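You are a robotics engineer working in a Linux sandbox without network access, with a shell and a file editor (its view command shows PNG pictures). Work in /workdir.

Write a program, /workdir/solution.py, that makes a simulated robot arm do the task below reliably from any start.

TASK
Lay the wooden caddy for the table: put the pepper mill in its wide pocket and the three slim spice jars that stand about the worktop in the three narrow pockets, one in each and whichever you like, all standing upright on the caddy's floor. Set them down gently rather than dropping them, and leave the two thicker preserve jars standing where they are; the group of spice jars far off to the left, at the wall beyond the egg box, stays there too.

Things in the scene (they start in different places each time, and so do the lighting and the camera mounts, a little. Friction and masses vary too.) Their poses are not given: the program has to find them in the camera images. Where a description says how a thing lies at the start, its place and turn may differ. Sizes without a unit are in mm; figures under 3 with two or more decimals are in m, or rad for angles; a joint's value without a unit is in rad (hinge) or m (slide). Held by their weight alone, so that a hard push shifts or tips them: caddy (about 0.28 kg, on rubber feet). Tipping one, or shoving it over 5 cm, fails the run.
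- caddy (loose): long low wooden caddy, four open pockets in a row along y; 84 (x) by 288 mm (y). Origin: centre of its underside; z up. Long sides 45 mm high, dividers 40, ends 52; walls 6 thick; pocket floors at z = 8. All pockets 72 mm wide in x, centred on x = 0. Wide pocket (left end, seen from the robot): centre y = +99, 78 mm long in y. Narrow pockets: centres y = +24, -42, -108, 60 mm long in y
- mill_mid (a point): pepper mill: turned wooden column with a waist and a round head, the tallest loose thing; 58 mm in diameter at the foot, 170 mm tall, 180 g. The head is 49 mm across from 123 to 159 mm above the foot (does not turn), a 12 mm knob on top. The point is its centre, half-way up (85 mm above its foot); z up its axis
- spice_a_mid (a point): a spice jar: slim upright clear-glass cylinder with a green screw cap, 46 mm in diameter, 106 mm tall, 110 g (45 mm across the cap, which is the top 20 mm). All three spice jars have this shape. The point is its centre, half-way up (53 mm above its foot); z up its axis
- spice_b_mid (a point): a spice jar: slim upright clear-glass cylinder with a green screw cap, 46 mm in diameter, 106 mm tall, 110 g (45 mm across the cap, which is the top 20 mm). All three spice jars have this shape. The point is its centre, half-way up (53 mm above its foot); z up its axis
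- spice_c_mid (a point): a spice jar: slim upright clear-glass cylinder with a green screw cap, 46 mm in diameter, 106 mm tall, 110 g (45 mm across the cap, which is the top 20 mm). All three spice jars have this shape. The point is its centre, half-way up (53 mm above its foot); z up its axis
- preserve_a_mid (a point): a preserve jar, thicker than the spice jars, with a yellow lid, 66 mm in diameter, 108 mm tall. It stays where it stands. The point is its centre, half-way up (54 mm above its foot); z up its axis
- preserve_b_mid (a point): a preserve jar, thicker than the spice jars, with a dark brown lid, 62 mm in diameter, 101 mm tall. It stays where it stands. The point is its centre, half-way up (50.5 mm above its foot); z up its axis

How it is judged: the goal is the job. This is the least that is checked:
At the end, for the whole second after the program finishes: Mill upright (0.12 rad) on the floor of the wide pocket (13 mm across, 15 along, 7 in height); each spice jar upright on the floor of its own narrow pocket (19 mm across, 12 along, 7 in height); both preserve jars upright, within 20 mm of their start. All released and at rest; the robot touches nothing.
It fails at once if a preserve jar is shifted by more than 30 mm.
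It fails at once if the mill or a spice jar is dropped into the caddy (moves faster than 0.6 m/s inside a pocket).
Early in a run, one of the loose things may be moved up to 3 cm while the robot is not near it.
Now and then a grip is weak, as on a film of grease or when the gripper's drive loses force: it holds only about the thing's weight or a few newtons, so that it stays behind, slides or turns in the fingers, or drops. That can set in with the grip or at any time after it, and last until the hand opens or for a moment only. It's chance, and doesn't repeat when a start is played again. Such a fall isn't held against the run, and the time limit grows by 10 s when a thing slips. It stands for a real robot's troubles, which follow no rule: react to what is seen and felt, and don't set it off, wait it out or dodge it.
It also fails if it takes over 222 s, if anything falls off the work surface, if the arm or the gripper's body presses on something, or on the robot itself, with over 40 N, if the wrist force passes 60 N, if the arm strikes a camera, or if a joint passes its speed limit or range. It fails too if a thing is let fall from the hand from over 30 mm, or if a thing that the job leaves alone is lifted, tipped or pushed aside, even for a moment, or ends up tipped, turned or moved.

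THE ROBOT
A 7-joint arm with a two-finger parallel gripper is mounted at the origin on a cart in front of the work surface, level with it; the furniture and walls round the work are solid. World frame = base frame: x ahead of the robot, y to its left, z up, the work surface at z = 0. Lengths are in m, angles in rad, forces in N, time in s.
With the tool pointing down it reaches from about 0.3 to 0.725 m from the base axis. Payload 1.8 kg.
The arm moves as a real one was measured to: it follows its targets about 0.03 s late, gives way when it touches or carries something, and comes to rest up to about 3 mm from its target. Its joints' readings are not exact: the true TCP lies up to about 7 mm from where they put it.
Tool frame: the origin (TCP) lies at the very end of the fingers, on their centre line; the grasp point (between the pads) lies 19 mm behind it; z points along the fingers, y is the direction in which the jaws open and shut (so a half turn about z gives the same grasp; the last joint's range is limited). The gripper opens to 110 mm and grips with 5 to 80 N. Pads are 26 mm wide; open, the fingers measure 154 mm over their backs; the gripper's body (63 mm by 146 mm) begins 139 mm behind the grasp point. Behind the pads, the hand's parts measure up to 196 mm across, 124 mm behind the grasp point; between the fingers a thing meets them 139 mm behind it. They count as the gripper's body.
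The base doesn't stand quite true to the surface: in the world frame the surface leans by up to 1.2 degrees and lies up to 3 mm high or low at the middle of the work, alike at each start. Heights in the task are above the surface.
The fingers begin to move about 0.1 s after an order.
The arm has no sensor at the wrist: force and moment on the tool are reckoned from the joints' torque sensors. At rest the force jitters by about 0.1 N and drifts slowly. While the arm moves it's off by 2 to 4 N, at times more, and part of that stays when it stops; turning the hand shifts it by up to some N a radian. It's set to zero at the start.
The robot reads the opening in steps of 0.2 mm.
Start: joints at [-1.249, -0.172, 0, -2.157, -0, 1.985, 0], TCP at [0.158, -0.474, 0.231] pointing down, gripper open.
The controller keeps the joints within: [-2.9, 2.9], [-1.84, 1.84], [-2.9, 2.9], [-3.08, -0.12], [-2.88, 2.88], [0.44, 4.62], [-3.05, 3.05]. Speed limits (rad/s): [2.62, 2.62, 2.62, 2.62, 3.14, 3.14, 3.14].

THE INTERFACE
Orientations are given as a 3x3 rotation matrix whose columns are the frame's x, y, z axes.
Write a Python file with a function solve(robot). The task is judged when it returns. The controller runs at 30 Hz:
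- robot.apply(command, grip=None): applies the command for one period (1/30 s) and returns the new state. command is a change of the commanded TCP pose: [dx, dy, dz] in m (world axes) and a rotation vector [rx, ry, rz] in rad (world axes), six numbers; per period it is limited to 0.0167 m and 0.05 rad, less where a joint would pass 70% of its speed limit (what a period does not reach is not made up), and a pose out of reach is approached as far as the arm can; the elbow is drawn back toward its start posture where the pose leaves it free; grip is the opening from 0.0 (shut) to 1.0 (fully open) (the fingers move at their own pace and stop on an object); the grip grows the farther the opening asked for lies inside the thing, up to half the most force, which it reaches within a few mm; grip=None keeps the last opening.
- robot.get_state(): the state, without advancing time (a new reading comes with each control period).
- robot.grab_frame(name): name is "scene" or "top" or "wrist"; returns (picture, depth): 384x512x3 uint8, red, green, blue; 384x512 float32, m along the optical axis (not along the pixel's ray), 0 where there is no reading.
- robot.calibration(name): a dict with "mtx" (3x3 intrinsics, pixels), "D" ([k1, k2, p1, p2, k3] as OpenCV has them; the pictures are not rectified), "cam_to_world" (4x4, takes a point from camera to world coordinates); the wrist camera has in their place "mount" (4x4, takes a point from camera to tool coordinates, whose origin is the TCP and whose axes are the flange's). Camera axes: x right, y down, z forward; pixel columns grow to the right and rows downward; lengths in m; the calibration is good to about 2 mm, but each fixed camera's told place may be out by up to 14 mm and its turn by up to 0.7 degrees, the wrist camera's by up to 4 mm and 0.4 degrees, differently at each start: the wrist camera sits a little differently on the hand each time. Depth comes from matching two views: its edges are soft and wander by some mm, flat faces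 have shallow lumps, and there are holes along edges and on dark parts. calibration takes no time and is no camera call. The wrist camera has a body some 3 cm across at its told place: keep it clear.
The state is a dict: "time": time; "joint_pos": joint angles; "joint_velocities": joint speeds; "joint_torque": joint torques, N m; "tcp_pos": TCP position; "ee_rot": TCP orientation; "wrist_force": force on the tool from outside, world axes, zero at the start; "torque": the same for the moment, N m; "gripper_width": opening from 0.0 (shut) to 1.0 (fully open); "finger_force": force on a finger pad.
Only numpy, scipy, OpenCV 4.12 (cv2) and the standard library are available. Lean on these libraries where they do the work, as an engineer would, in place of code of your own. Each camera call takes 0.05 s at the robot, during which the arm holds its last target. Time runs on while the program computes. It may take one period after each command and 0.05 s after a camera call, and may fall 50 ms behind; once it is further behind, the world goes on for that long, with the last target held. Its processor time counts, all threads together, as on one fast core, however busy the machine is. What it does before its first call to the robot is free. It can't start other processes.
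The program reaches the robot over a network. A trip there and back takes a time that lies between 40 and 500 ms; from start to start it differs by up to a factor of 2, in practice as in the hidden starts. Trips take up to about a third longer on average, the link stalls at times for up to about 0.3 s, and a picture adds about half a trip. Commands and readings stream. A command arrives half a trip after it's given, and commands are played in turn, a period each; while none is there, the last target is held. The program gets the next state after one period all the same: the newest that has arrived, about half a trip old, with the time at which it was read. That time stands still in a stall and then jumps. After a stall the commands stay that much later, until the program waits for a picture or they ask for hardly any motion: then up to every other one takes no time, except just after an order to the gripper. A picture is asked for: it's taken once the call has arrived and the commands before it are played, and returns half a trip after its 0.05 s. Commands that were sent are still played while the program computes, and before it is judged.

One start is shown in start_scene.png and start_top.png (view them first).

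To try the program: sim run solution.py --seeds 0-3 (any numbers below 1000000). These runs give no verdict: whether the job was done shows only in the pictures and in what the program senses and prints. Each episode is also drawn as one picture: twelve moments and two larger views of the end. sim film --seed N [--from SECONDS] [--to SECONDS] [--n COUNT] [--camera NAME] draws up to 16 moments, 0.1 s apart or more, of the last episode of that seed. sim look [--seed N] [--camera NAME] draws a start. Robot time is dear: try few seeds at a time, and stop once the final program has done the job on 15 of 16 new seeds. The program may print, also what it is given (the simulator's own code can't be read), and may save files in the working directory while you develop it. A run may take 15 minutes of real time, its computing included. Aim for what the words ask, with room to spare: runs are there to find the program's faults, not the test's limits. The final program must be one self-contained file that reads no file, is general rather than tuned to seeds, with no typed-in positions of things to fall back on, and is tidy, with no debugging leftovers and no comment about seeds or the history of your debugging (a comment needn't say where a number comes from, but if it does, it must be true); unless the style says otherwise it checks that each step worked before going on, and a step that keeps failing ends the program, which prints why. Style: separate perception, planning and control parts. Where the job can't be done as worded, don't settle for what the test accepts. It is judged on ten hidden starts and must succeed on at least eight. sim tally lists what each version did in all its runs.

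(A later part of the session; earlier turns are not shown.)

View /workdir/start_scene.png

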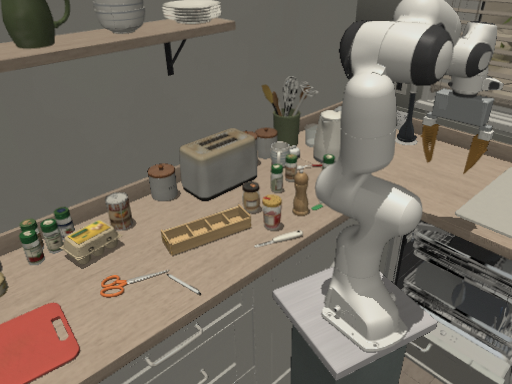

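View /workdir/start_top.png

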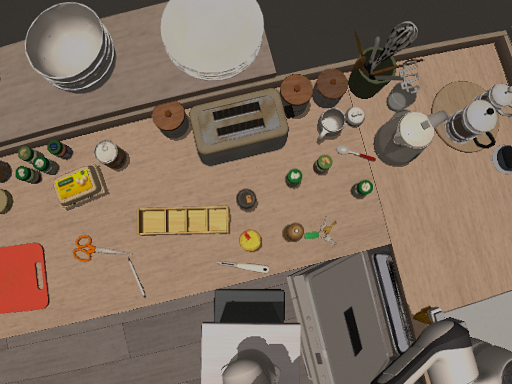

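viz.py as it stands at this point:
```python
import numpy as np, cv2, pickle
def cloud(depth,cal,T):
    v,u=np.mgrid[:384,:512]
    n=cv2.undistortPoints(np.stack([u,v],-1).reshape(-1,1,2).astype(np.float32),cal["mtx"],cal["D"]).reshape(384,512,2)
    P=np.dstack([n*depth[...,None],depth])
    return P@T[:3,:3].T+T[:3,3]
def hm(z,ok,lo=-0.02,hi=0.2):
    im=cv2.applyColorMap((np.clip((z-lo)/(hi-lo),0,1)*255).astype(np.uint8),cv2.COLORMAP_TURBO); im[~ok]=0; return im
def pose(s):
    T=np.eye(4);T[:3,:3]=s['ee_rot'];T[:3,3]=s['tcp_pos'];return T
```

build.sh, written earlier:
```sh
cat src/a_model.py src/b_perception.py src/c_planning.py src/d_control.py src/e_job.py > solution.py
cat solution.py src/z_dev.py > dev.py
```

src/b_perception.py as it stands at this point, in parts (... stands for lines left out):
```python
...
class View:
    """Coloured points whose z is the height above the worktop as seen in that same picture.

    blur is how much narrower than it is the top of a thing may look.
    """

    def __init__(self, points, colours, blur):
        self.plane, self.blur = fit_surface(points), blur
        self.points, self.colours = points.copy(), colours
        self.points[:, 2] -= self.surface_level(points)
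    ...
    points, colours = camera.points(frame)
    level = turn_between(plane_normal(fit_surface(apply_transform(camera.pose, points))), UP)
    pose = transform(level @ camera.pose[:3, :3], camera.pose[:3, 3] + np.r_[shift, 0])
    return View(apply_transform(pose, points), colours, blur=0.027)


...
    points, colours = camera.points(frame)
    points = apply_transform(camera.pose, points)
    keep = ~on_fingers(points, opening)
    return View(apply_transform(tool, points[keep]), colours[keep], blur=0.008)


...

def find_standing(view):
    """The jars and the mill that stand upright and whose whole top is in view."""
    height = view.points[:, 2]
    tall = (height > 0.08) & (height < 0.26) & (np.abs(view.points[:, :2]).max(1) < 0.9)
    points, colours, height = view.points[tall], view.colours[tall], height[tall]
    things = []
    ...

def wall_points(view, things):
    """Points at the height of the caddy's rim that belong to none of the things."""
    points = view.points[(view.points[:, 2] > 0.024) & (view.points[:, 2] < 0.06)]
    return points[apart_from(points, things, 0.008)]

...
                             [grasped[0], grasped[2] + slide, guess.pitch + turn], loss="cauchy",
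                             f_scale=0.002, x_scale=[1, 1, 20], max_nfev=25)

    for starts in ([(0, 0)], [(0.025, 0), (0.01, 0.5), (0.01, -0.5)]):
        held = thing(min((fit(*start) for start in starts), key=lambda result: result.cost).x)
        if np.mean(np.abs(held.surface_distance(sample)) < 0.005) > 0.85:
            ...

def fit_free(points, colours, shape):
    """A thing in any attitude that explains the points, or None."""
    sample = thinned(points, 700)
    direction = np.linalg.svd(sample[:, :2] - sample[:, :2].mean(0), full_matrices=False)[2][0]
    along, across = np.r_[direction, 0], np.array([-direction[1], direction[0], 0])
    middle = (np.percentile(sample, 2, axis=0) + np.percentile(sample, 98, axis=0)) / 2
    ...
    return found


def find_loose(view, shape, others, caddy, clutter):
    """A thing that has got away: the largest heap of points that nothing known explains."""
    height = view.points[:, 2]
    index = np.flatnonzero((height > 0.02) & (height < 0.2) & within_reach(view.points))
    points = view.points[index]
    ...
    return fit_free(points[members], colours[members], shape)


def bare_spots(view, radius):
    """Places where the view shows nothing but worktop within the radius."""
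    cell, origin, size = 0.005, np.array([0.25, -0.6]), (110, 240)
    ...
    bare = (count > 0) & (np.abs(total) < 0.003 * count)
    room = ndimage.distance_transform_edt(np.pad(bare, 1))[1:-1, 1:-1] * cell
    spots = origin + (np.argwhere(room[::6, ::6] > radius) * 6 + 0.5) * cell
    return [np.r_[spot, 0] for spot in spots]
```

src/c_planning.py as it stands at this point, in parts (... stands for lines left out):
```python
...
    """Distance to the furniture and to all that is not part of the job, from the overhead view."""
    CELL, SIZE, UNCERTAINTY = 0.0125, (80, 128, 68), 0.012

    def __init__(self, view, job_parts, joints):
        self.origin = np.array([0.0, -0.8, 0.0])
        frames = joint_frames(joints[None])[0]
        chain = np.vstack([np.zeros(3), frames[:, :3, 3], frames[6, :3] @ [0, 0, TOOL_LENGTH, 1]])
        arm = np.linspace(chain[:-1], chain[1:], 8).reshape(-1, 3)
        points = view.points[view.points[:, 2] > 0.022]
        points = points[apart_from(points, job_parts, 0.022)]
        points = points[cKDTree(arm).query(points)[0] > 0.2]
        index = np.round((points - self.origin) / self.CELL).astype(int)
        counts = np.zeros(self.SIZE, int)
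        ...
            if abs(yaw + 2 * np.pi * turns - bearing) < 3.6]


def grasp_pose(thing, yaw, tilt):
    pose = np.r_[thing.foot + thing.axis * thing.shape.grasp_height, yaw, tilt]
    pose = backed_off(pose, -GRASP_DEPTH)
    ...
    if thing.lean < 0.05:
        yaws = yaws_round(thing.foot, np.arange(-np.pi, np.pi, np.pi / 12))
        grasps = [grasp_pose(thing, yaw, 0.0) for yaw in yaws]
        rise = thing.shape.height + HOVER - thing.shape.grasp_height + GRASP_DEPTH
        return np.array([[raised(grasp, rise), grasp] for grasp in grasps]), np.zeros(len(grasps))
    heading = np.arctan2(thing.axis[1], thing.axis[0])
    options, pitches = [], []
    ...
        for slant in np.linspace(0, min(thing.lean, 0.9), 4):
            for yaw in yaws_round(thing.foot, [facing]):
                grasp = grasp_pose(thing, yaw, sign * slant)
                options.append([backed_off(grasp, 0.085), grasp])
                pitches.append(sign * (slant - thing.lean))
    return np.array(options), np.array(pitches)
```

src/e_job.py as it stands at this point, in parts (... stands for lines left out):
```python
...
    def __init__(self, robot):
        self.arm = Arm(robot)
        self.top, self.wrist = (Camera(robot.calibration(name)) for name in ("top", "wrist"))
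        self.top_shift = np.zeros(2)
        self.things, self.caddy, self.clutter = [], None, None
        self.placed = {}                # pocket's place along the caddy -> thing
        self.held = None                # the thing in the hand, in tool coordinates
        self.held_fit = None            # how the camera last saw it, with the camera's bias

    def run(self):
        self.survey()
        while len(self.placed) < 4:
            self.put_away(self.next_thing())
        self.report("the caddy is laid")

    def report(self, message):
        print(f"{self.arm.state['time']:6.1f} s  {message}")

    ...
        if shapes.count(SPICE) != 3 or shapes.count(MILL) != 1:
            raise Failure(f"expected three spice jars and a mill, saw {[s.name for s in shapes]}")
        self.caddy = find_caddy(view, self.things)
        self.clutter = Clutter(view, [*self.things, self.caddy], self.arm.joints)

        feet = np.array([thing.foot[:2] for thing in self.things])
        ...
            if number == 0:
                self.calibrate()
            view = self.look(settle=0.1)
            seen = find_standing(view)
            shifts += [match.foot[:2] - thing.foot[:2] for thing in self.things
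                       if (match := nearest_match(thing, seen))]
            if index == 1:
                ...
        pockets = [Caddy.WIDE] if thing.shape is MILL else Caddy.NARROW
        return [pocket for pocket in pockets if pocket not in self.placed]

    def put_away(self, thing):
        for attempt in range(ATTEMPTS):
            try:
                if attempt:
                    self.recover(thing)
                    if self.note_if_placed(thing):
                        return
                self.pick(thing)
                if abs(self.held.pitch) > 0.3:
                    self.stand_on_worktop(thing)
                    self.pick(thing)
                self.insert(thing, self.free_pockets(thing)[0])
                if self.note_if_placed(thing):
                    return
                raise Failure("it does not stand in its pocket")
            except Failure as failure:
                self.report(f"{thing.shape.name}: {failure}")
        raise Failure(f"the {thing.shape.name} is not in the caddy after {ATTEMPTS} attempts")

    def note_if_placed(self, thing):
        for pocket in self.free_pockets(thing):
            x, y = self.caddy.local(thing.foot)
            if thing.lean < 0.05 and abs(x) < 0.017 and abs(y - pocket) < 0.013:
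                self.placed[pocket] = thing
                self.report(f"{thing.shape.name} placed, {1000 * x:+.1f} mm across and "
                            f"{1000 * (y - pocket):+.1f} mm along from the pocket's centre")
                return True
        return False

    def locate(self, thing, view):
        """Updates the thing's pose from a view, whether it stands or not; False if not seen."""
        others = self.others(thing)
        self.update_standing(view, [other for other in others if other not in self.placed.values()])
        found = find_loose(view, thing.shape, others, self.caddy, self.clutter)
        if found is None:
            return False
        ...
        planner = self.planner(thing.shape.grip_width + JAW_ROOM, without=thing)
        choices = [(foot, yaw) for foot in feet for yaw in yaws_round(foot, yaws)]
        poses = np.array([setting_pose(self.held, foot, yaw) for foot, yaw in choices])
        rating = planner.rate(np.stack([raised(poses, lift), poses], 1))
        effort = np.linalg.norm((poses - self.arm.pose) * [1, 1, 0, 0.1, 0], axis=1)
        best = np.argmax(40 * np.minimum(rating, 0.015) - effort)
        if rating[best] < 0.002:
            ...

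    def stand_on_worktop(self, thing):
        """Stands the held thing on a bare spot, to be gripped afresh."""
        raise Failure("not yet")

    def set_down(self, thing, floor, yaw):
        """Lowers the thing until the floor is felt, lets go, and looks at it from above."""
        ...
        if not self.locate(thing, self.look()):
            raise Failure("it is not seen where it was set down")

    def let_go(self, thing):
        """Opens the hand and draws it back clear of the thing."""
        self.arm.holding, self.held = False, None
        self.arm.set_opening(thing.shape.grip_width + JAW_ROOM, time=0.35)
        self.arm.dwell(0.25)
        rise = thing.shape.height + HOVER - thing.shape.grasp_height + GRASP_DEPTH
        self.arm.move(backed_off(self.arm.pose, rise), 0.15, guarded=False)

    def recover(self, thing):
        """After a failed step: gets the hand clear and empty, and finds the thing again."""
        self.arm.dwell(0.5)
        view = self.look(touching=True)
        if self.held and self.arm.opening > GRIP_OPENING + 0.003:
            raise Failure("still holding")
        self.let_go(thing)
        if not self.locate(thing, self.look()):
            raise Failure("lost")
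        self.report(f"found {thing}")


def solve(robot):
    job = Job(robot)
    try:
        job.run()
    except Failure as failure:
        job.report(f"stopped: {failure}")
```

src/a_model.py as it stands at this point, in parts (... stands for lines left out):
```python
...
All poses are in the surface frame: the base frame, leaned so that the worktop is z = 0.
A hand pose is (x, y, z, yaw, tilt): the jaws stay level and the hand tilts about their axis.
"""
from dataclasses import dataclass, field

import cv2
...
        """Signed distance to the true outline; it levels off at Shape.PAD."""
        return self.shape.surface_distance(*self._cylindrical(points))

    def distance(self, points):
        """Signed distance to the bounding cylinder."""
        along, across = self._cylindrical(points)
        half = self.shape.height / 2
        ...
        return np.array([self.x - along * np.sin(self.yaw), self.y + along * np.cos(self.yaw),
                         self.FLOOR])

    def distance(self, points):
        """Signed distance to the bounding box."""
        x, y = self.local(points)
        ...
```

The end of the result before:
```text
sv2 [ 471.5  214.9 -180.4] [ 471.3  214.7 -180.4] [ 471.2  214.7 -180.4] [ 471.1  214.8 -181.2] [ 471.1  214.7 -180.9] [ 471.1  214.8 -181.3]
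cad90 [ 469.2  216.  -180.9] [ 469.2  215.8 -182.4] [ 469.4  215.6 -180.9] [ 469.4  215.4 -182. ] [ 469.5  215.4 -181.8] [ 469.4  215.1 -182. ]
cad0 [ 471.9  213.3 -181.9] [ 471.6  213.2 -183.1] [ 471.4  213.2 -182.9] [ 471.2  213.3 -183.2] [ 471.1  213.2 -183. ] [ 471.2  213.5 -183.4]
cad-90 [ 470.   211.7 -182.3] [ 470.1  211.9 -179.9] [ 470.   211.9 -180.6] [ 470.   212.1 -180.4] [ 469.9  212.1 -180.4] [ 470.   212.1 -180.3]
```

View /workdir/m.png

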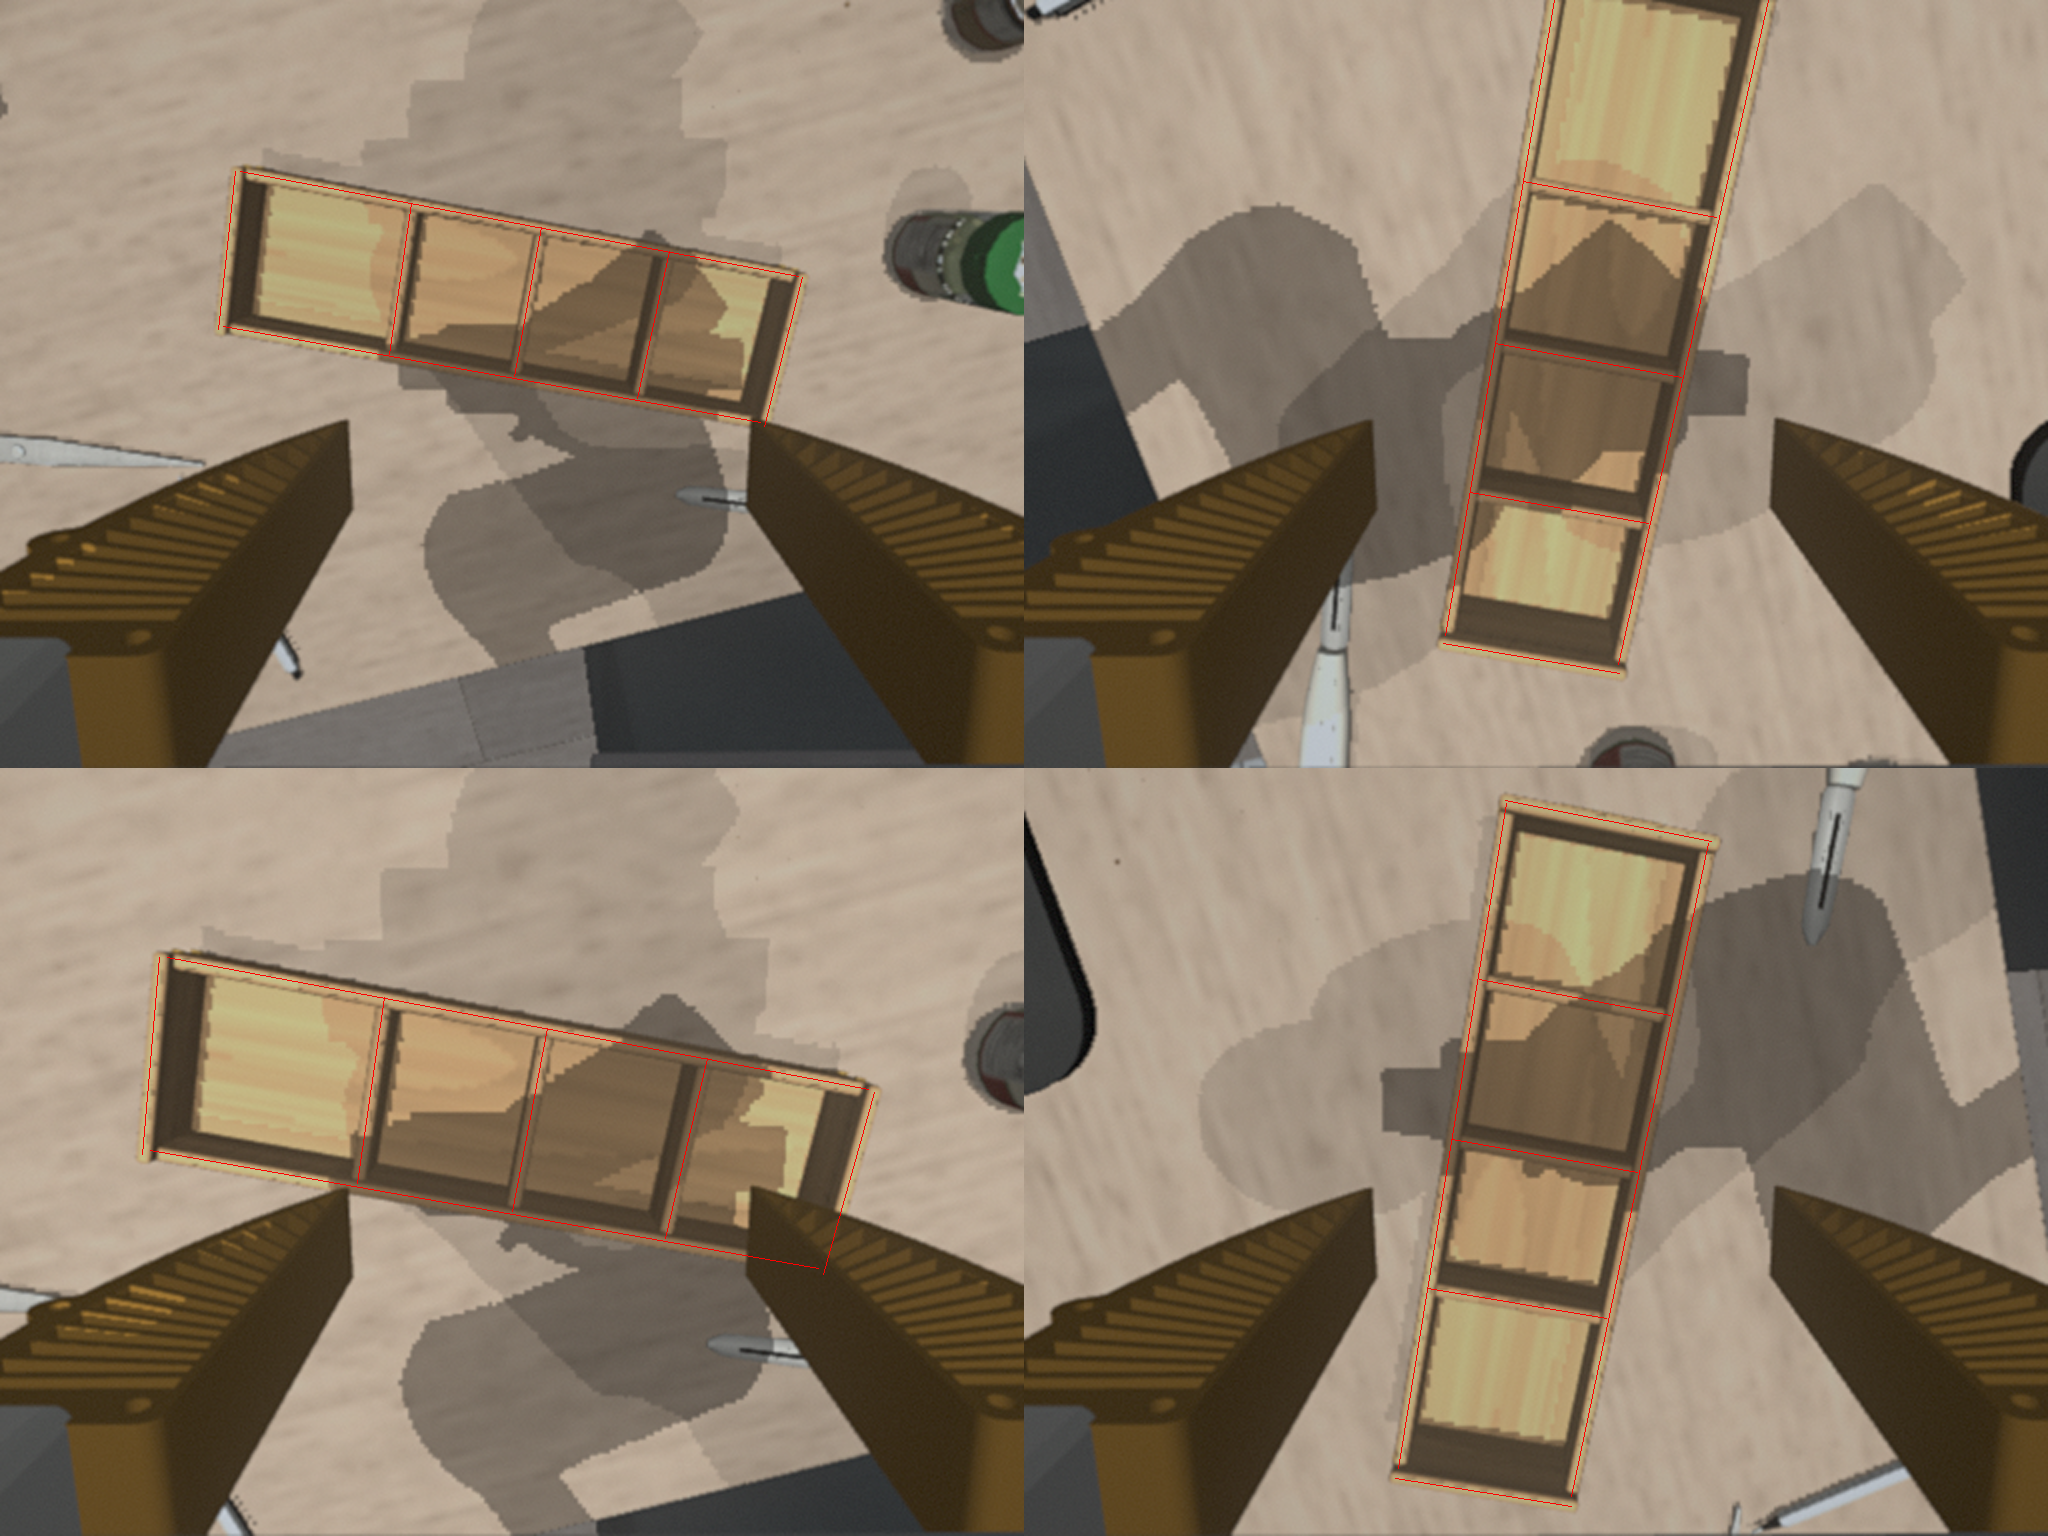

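```bash
cd /workdir; python3 - <<'E'
def edit(p,*pairs):
    s=open(p).read()
    for a,b in pairs:
        if isinstance(a,tuple):
            i=s.index(a[0]);j=s.index(a[1],i) if a[1] else len(s);s=s[:i]+b+s[j:]
        else:
            assert s.count(a)==1,(p,a,s.count(a));s=s.replace(a,b)
    open(p,'w').write(s)
import inspect
open('ed.py','w').write('''def edit(p,*pairs):
    p='/workdir/src/'+p;s=open(p).read()
    for a,b in pairs:
        if isinstance(a,tuple):
            i=s.index(a[0]);j=s.index(a[1],i) if a[1] else len(s);s=s[:i]+b+s[j:]
        else:
            assert s.count(a)==1,(p,a,s.count(a));s=s.replace(a,b)
    open(p,'w').write(s)
''')
from ed import edit
edit('b_perception.py',
("    blur is how much narrower than it is the top of a thing may look.","    eye is the camera's place; blur is how much too narrow the top of a thing may look."),
("points, colours, blur):\n        self.plane, self.blur = fit_surface(points), blur","points, colours, eye, blur):\n        self.plane, self.eye, self.blur = fit_surface(points), eye, blur"),
("colours, blur=0.027)","colours, pose[:3, 3], blur=0.027)"),
("    return View(apply_transform(tool, points[keep]), colours[keep], blur=0.008)","    eye = apply_transform(tool, camera.pose[:3, 3])\n    return View(apply_transform(tool, points[keep]), colours[keep], eye, blur=0.008)"),
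("    points = view.points[(view.points[:, 2] > 0.024) & (view.points[:, 2] < 0.06)]","    height = view.points[:, 2]\n    points = view.points[(height > 0.034 - 0.4 * view.blur) & (height < 0.06)]"),
("    for starts in ([(0, 0)], [(0.025, 0), (0.01, 0.5), (0.01, -0.5)]):","    hanging = np.arctan2(tool[2, 0], -tool[2, 2]) - guess.pitch\n    for starts in ([(0, 0)], [(0.025, 0), (0, hanging), (0.01, 0.5), (0.01, -0.5)]):"),
("    sample = thinned(points, 700)\n","    if (green_share(colours) > 0.04) != (shape is SPICE):\n        return None\n    sample = thinned(points, 700)\n"),
(("def find_loose","def bare_spots"),'''def find_loose(view, expected, others, caddy, clutter):
    """The thing, standing or not, among the points that nothing else explains; or None."""
    height = view.points[:, 2]
    index = np.flatnonzero((height > 0.02) & (height < 0.24) & within_reach(view.points))
    points = view.points[index]
    index = index[apart_from(points, others, view.blur / 2 + 0.003) & ~on_caddy(points, caddy)
                  & (clutter.distance(points) > 0)]
    points, colours = view.points[index], view.colours[index]
    heaps = [members for members, outline in patches(points, 0.005)
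             if cv2.contourArea(outline) > 0.03 ** 2]
    heaps.sort(key=lambda members: np.linalg.norm(points[members].mean(0) - expected.centre))
    for members in heaps[:4]:
        if found := fit_free(points[members], colours[members], expected.shape):
            return found
    return None


def shadow(view, thing):
    """A stand-in for the false points that trail from a standing thing's top along the view."""
    top = thing.foot + thing.shape.height * UP
    ray = unit(view.eye - top)
    return Thing(thing.shape, top - thing.shape.height * ray, ray)


'''))
edit('c_planning.py',
("view, job_parts, joints):","view, things, caddy, joints):"),
("        points = points[apart_from(points, job_parts, 0.022)]\n","        shadows = [shadow(view, thing) for thing in things]\n        points = points[apart_from(points, [*things, *shadows, caddy], 0.022)]\n"),
("        rise = thing.shape.height + HOVER - thing.shape.grasp_height + GRASP_DEPTH\n","        rise = way_in(thing.shape)\n"),
("backed_off(grasp, 0.085)","backed_off(grasp, way_in(thing.shape))"),
("def grasp_pose(",'''def way_in(shape):
    """Length of the straight way between a grasp and the hover above it."""
    return shape.height + HOVER - shape.grasp_height + GRASP_DEPTH


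def grasp_pose('''))
edit('e_job.py',
("[*self.things, self.caddy], self.arm.joints","self.things, self.caddy, self.arm.joints"),
("            self.put_away(self.next_thing())\n","            self.put_away(self.next_thing())\n            if len(self.placed) == 4:\n                self.inspect()\n"),
("        self.held_fit = None  ","        self.attempts = Counter()\n        self.held_fit = None  "),
(("    def put_away","    def note_if_placed"),'''    def put_away(self, thing):
        """Takes the thing to its pocket, from wherever a failed step may leave it."""
        while self.attempts[thing] < ATTEMPTS:
            self.attempts[thing] += 1
            try:
                if self.attempts[thing] > 1:
                    self.recover(thing)
                if not self.held:
                    if self.note_if_placed(thing):
                        return
                    self.pick(thing)
                if abs(self.held.pitch) > 0.3:
                    self.stand_on_worktop(thing)
                    self.pick(thing)
                self.insert(thing, self.free_pockets(thing)[0])
                if self.note_if_placed(thing):
                    return
                raise Failure("it does not stand in its pocket")
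            except Failure as failure:
                self.report(f"{thing.shape.name}: {failure}")
        raise Failure(f"the {thing.shape.name} is not in the caddy after {ATTEMPTS} attempts")

    def inspect(self):
        """Looks over the full caddy and takes back on the list whatever is not in place."""
        self.go_to_view(np.array([self.caddy.x, self.caddy.y]))
        view = self.look()
        standing = self.update_standing(view, list(self.placed.values()))
        self.update_caddy(view, 0.02)
        self.placed = {pocket: thing for pocket, thing in self.placed.items()
                       if thing in standing and self.caddy.holds(thing, pocket)}

'''),
(("    def note_if_placed","    def locate"),'''    def note_if_placed(self, thing):
        for pocket in self.free_pockets(thing):
            if self.caddy.holds(thing, pocket):
                self.placed[pocket] = thing
                x, y = self.caddy.local(thing.foot)
                self.report(f"{thing.shape.name} placed, {1000 * x:+.1f} mm across and "
                            f"{1000 * (y - pocket):+.1f} mm along from the pocket's centre")
                return True
        return False

'''),
("find_loose(view, thing.shape,","find_loose(view, thing,"),
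('''        rating = planner.rate(np.stack([raised(poses, lift), poses], 1))
''','''        ways_out = [backed_off(pose, way_in(thing.shape)) for pose in poses]
        rating = np.minimum(planner.rate(np.stack([raised(poses, lift), poses], 1)),
                            planner.clearance(np.array(ways_out), planner.hand))
'''),
('''        raise Failure("not yet")
''','''        radius = np.array([np.linalg.norm(spot) for spot in self.bare])
        spots = self.bare[(radius > 0.4) & (radius < 0.66) & (self.clutter.distance(self.bare) > 0.07)
                          & apart_from(self.bare, [*self.others(thing), self.caddy], 0.07)]
        if len(spots) == 0:
            raise Failure("there is no bare spot to stand it on")
        spots = thinned(spots[np.argsort(np.linalg.norm(spots - thing.foot, axis=1))], 16)
        spot, yaw = self.carry(thing, spots, np.arange(-np.pi, np.pi, np.pi / 6), HOVER)
        view = self.look()
        self.check_hold(thing, view)
        self.set_down(thing, spot + view.surface_level(spot) * UP, yaw)
'''),
(("    def let_go","def solve"),'''    def let_go(self, thing):
        """Opens the hand and draws it back clear of the thing."""
        self.arm.holding, self.held = False, None
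        self.arm.set_opening(thing.shape.grip_width + JAW_ROOM, time=0.35)
        self.arm.dwell(0.25)
        if self.arm.pose[2] < Caddy.FLOOR + thing.shape.height + HOVER / 2:
            self.arm.move(backed_off(self.arm.pose, way_in(thing.shape)), 0.15, guarded=False)

    def recover(self, thing):
        """After a failed step: lifts the thing clear if it is still held, or else finds it again."""
        self.look(touching=True)
        if self.held and self.arm.opening > GRIP_OPENING + 0.003:
            foot = self.held.moved(self.arm.tool).foot
            rise = np.clip(Caddy.HEIGHT + HOVER - foot[2], 0, 0.1)
            self.arm.move(raised(self.arm.pose, rise), SLOW, guarded=False)
            self.check_hold(thing, self.look())
            return
        if self.held:
            thing.foot, thing.axis = self.arm.pose[:3] * [1, 1, 0], UP.copy()
        self.let_go(thing)
        if self.locate(thing, self.look()) and thing.lean < 0.05:
            return
        for _ in range(2):
            self.go_to_view(thing.centre[:2])
            view = self.look()
            self.bare = np.vstack([bare_spots(view), self.bare])
            if self.locate(thing, view):
                self.report(f"{thing.shape.name} found at {np.round(thing.centre, 3)}, "
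                            f"leaning by {thing.lean:.2f} rad")
                return
            self.arm.follow(self.planner(FULL_OPENING).route(self.home), FAST)
            if not self.locate(thing, self.look_from_top()):
                break
        raise Failure("it is nowhere to be seen")


'''),
("        self.top_shift = np.zeros(2)\n","        self.home = self.arm.pose       # out of the overhead camera's way\n        self.top_shift = np.zeros(2)\n        self.bare = np.empty((0, 3))    # spots where the worktop was seen to be empty\n"),
("            seen = find_standing(view)\n            shifts","            self.bare = np.vstack([bare_spots(view), self.bare])\n            seen = find_standing(view)\n            shifts"),
("        radius = np.array([np.linalg.norm(spot) for spot in self.bare])","        radius = np.linalg.norm(self.bare, axis=1)"),
("        self.update_standing(view, [other for other in others if other not in self.placed.values()])","        loose = [other for other in others if other not in self.placed.values()]\n        self.update_standing(view, loose)"),
)
edit('b_perception.py',("def bare_spots(view, radius):","def bare_spots(view, radius=0.045):"),("    return [np.r_[spot, 0] for spot in spots]","    return np.c_[spots, np.zeros(len(spots))]"))
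edit('a_model.py',("from dataclasses","from collections import Counter\nfrom dataclasses"),
('''    def distance(self, points):
        """Signed distance to the bounding box."""''','''    def holds(self, thing, pocket):
        """Whether the thing stands upright in this pocket."""
        x, y = self.local(thing.foot)
        return thing.lean < 0.05 and abs(x) < 0.017 and abs(y - pocket) < 0.013

    def distance(self, points):
        """Signed distance to the bounding box."""'''))
E
sh build.sh; sim run dev.py --seeds 0-1
```

```text
seed 0: ran (98.27 s, 3.09 s of it while the program computed)
  peaks (forces smoothed over 0.04 s; joint_speed as a share of its limit): {'wrist_N': 8.33, 'joint_speed': 0.52}
  printed:
      26.8 s  spice jar placed, +0.1 mm across and +0.2 mm along from the pocket's centre
      46.2 s  spice jar placed, +0.2 mm across and -0.5 mm along from the pocket's centre
      68.0 s  spice jar placed, +0.2 mm across and +2.4 mm along from the pocket's centre
      89.4 s  pepper mill placed, +0.0 mm across and +0.0 mm along from the pocket's centre
      95.2 s  pepper mill placed, -1.1 mm across and -0.7 mm along from the pocket's centre
      96.5 s  the caddy is laid
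    record 0989
seed 1: ran (82.9 s, 2.71 s of it while the program computed)
  peaks (forces smoothed over 0.04 s; joint_speed as a share of its limit): {'wrist_N': 7.4, 'joint_speed': 0.45}
  printed:
       8.9 s  spice jar: it is not seen under the hand
      26.1 s  spice jar placed, +0.2 mm across and +0.2 mm along from the pocket's centre
      47.1 s  spice jar placed, +1.3 mm across and -0.5 mm along from the pocket's centre
      63.5 s  pepper mill placed, -0.2 mm across and -0.2 mm along from the pocket's centre
      79.2 s  spice jar placed, +0.7 mm across and -0.2 mm along from the pocket's centre
      81.3 s  the caddy is laid
    record 0845
seed 0 drawn, picture: /workdir/pics/film_4_0.png
seed 1 drawn, picture: /workdir/pics/film_4_1.png
2 run
```

View /workdir/pics/film_4_0.png

```bash
cd /workdir; cat > sheet.py <<'E'
import sys;from viz import *
r=pickle.load(open(f'data/r{sys.argv[1]}.pkl','rb'));t0,t1=float(sys.argv[2]),float(sys.argv[3]);T=[]
for i,(n,(im,d),s) in enumerate(r['frames']):
    if t0<=s['time']<=t1:
        c=r[n];P=cloud(d,c,pose(s)@c['mount'] if n=='wrist' else c['cam_to_world']);a=np.hstack([im[...,::-1],hm(P[...,2],d>0)]) if len(sys.argv)<5 else im[...,::-1].copy()
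        cv2.putText(a,'%d t=%.1f w=%.1f f=%.0f z=%.0f'%(i,s['time'],s['gripper_width']*110,s['finger_force'],s['tcp_pos'][2]*1e3),(5,20),0,.6,(0,0,255),2);T.append(a)
k=2 if len(sys.argv)<5 else 4
while len(T)%k:T.append(T[0]*0)
cv2.imwrite('m.png',np.vstack([np.hstack(T[i:i+k]) for i in range(0,len(T),k)]))
E
python3 sheet.py 0845 0 14; cp m.png m2.png; python3 sheet.py 0989 80 99
```

View /workdir/m.png

View /workdir/m2.png

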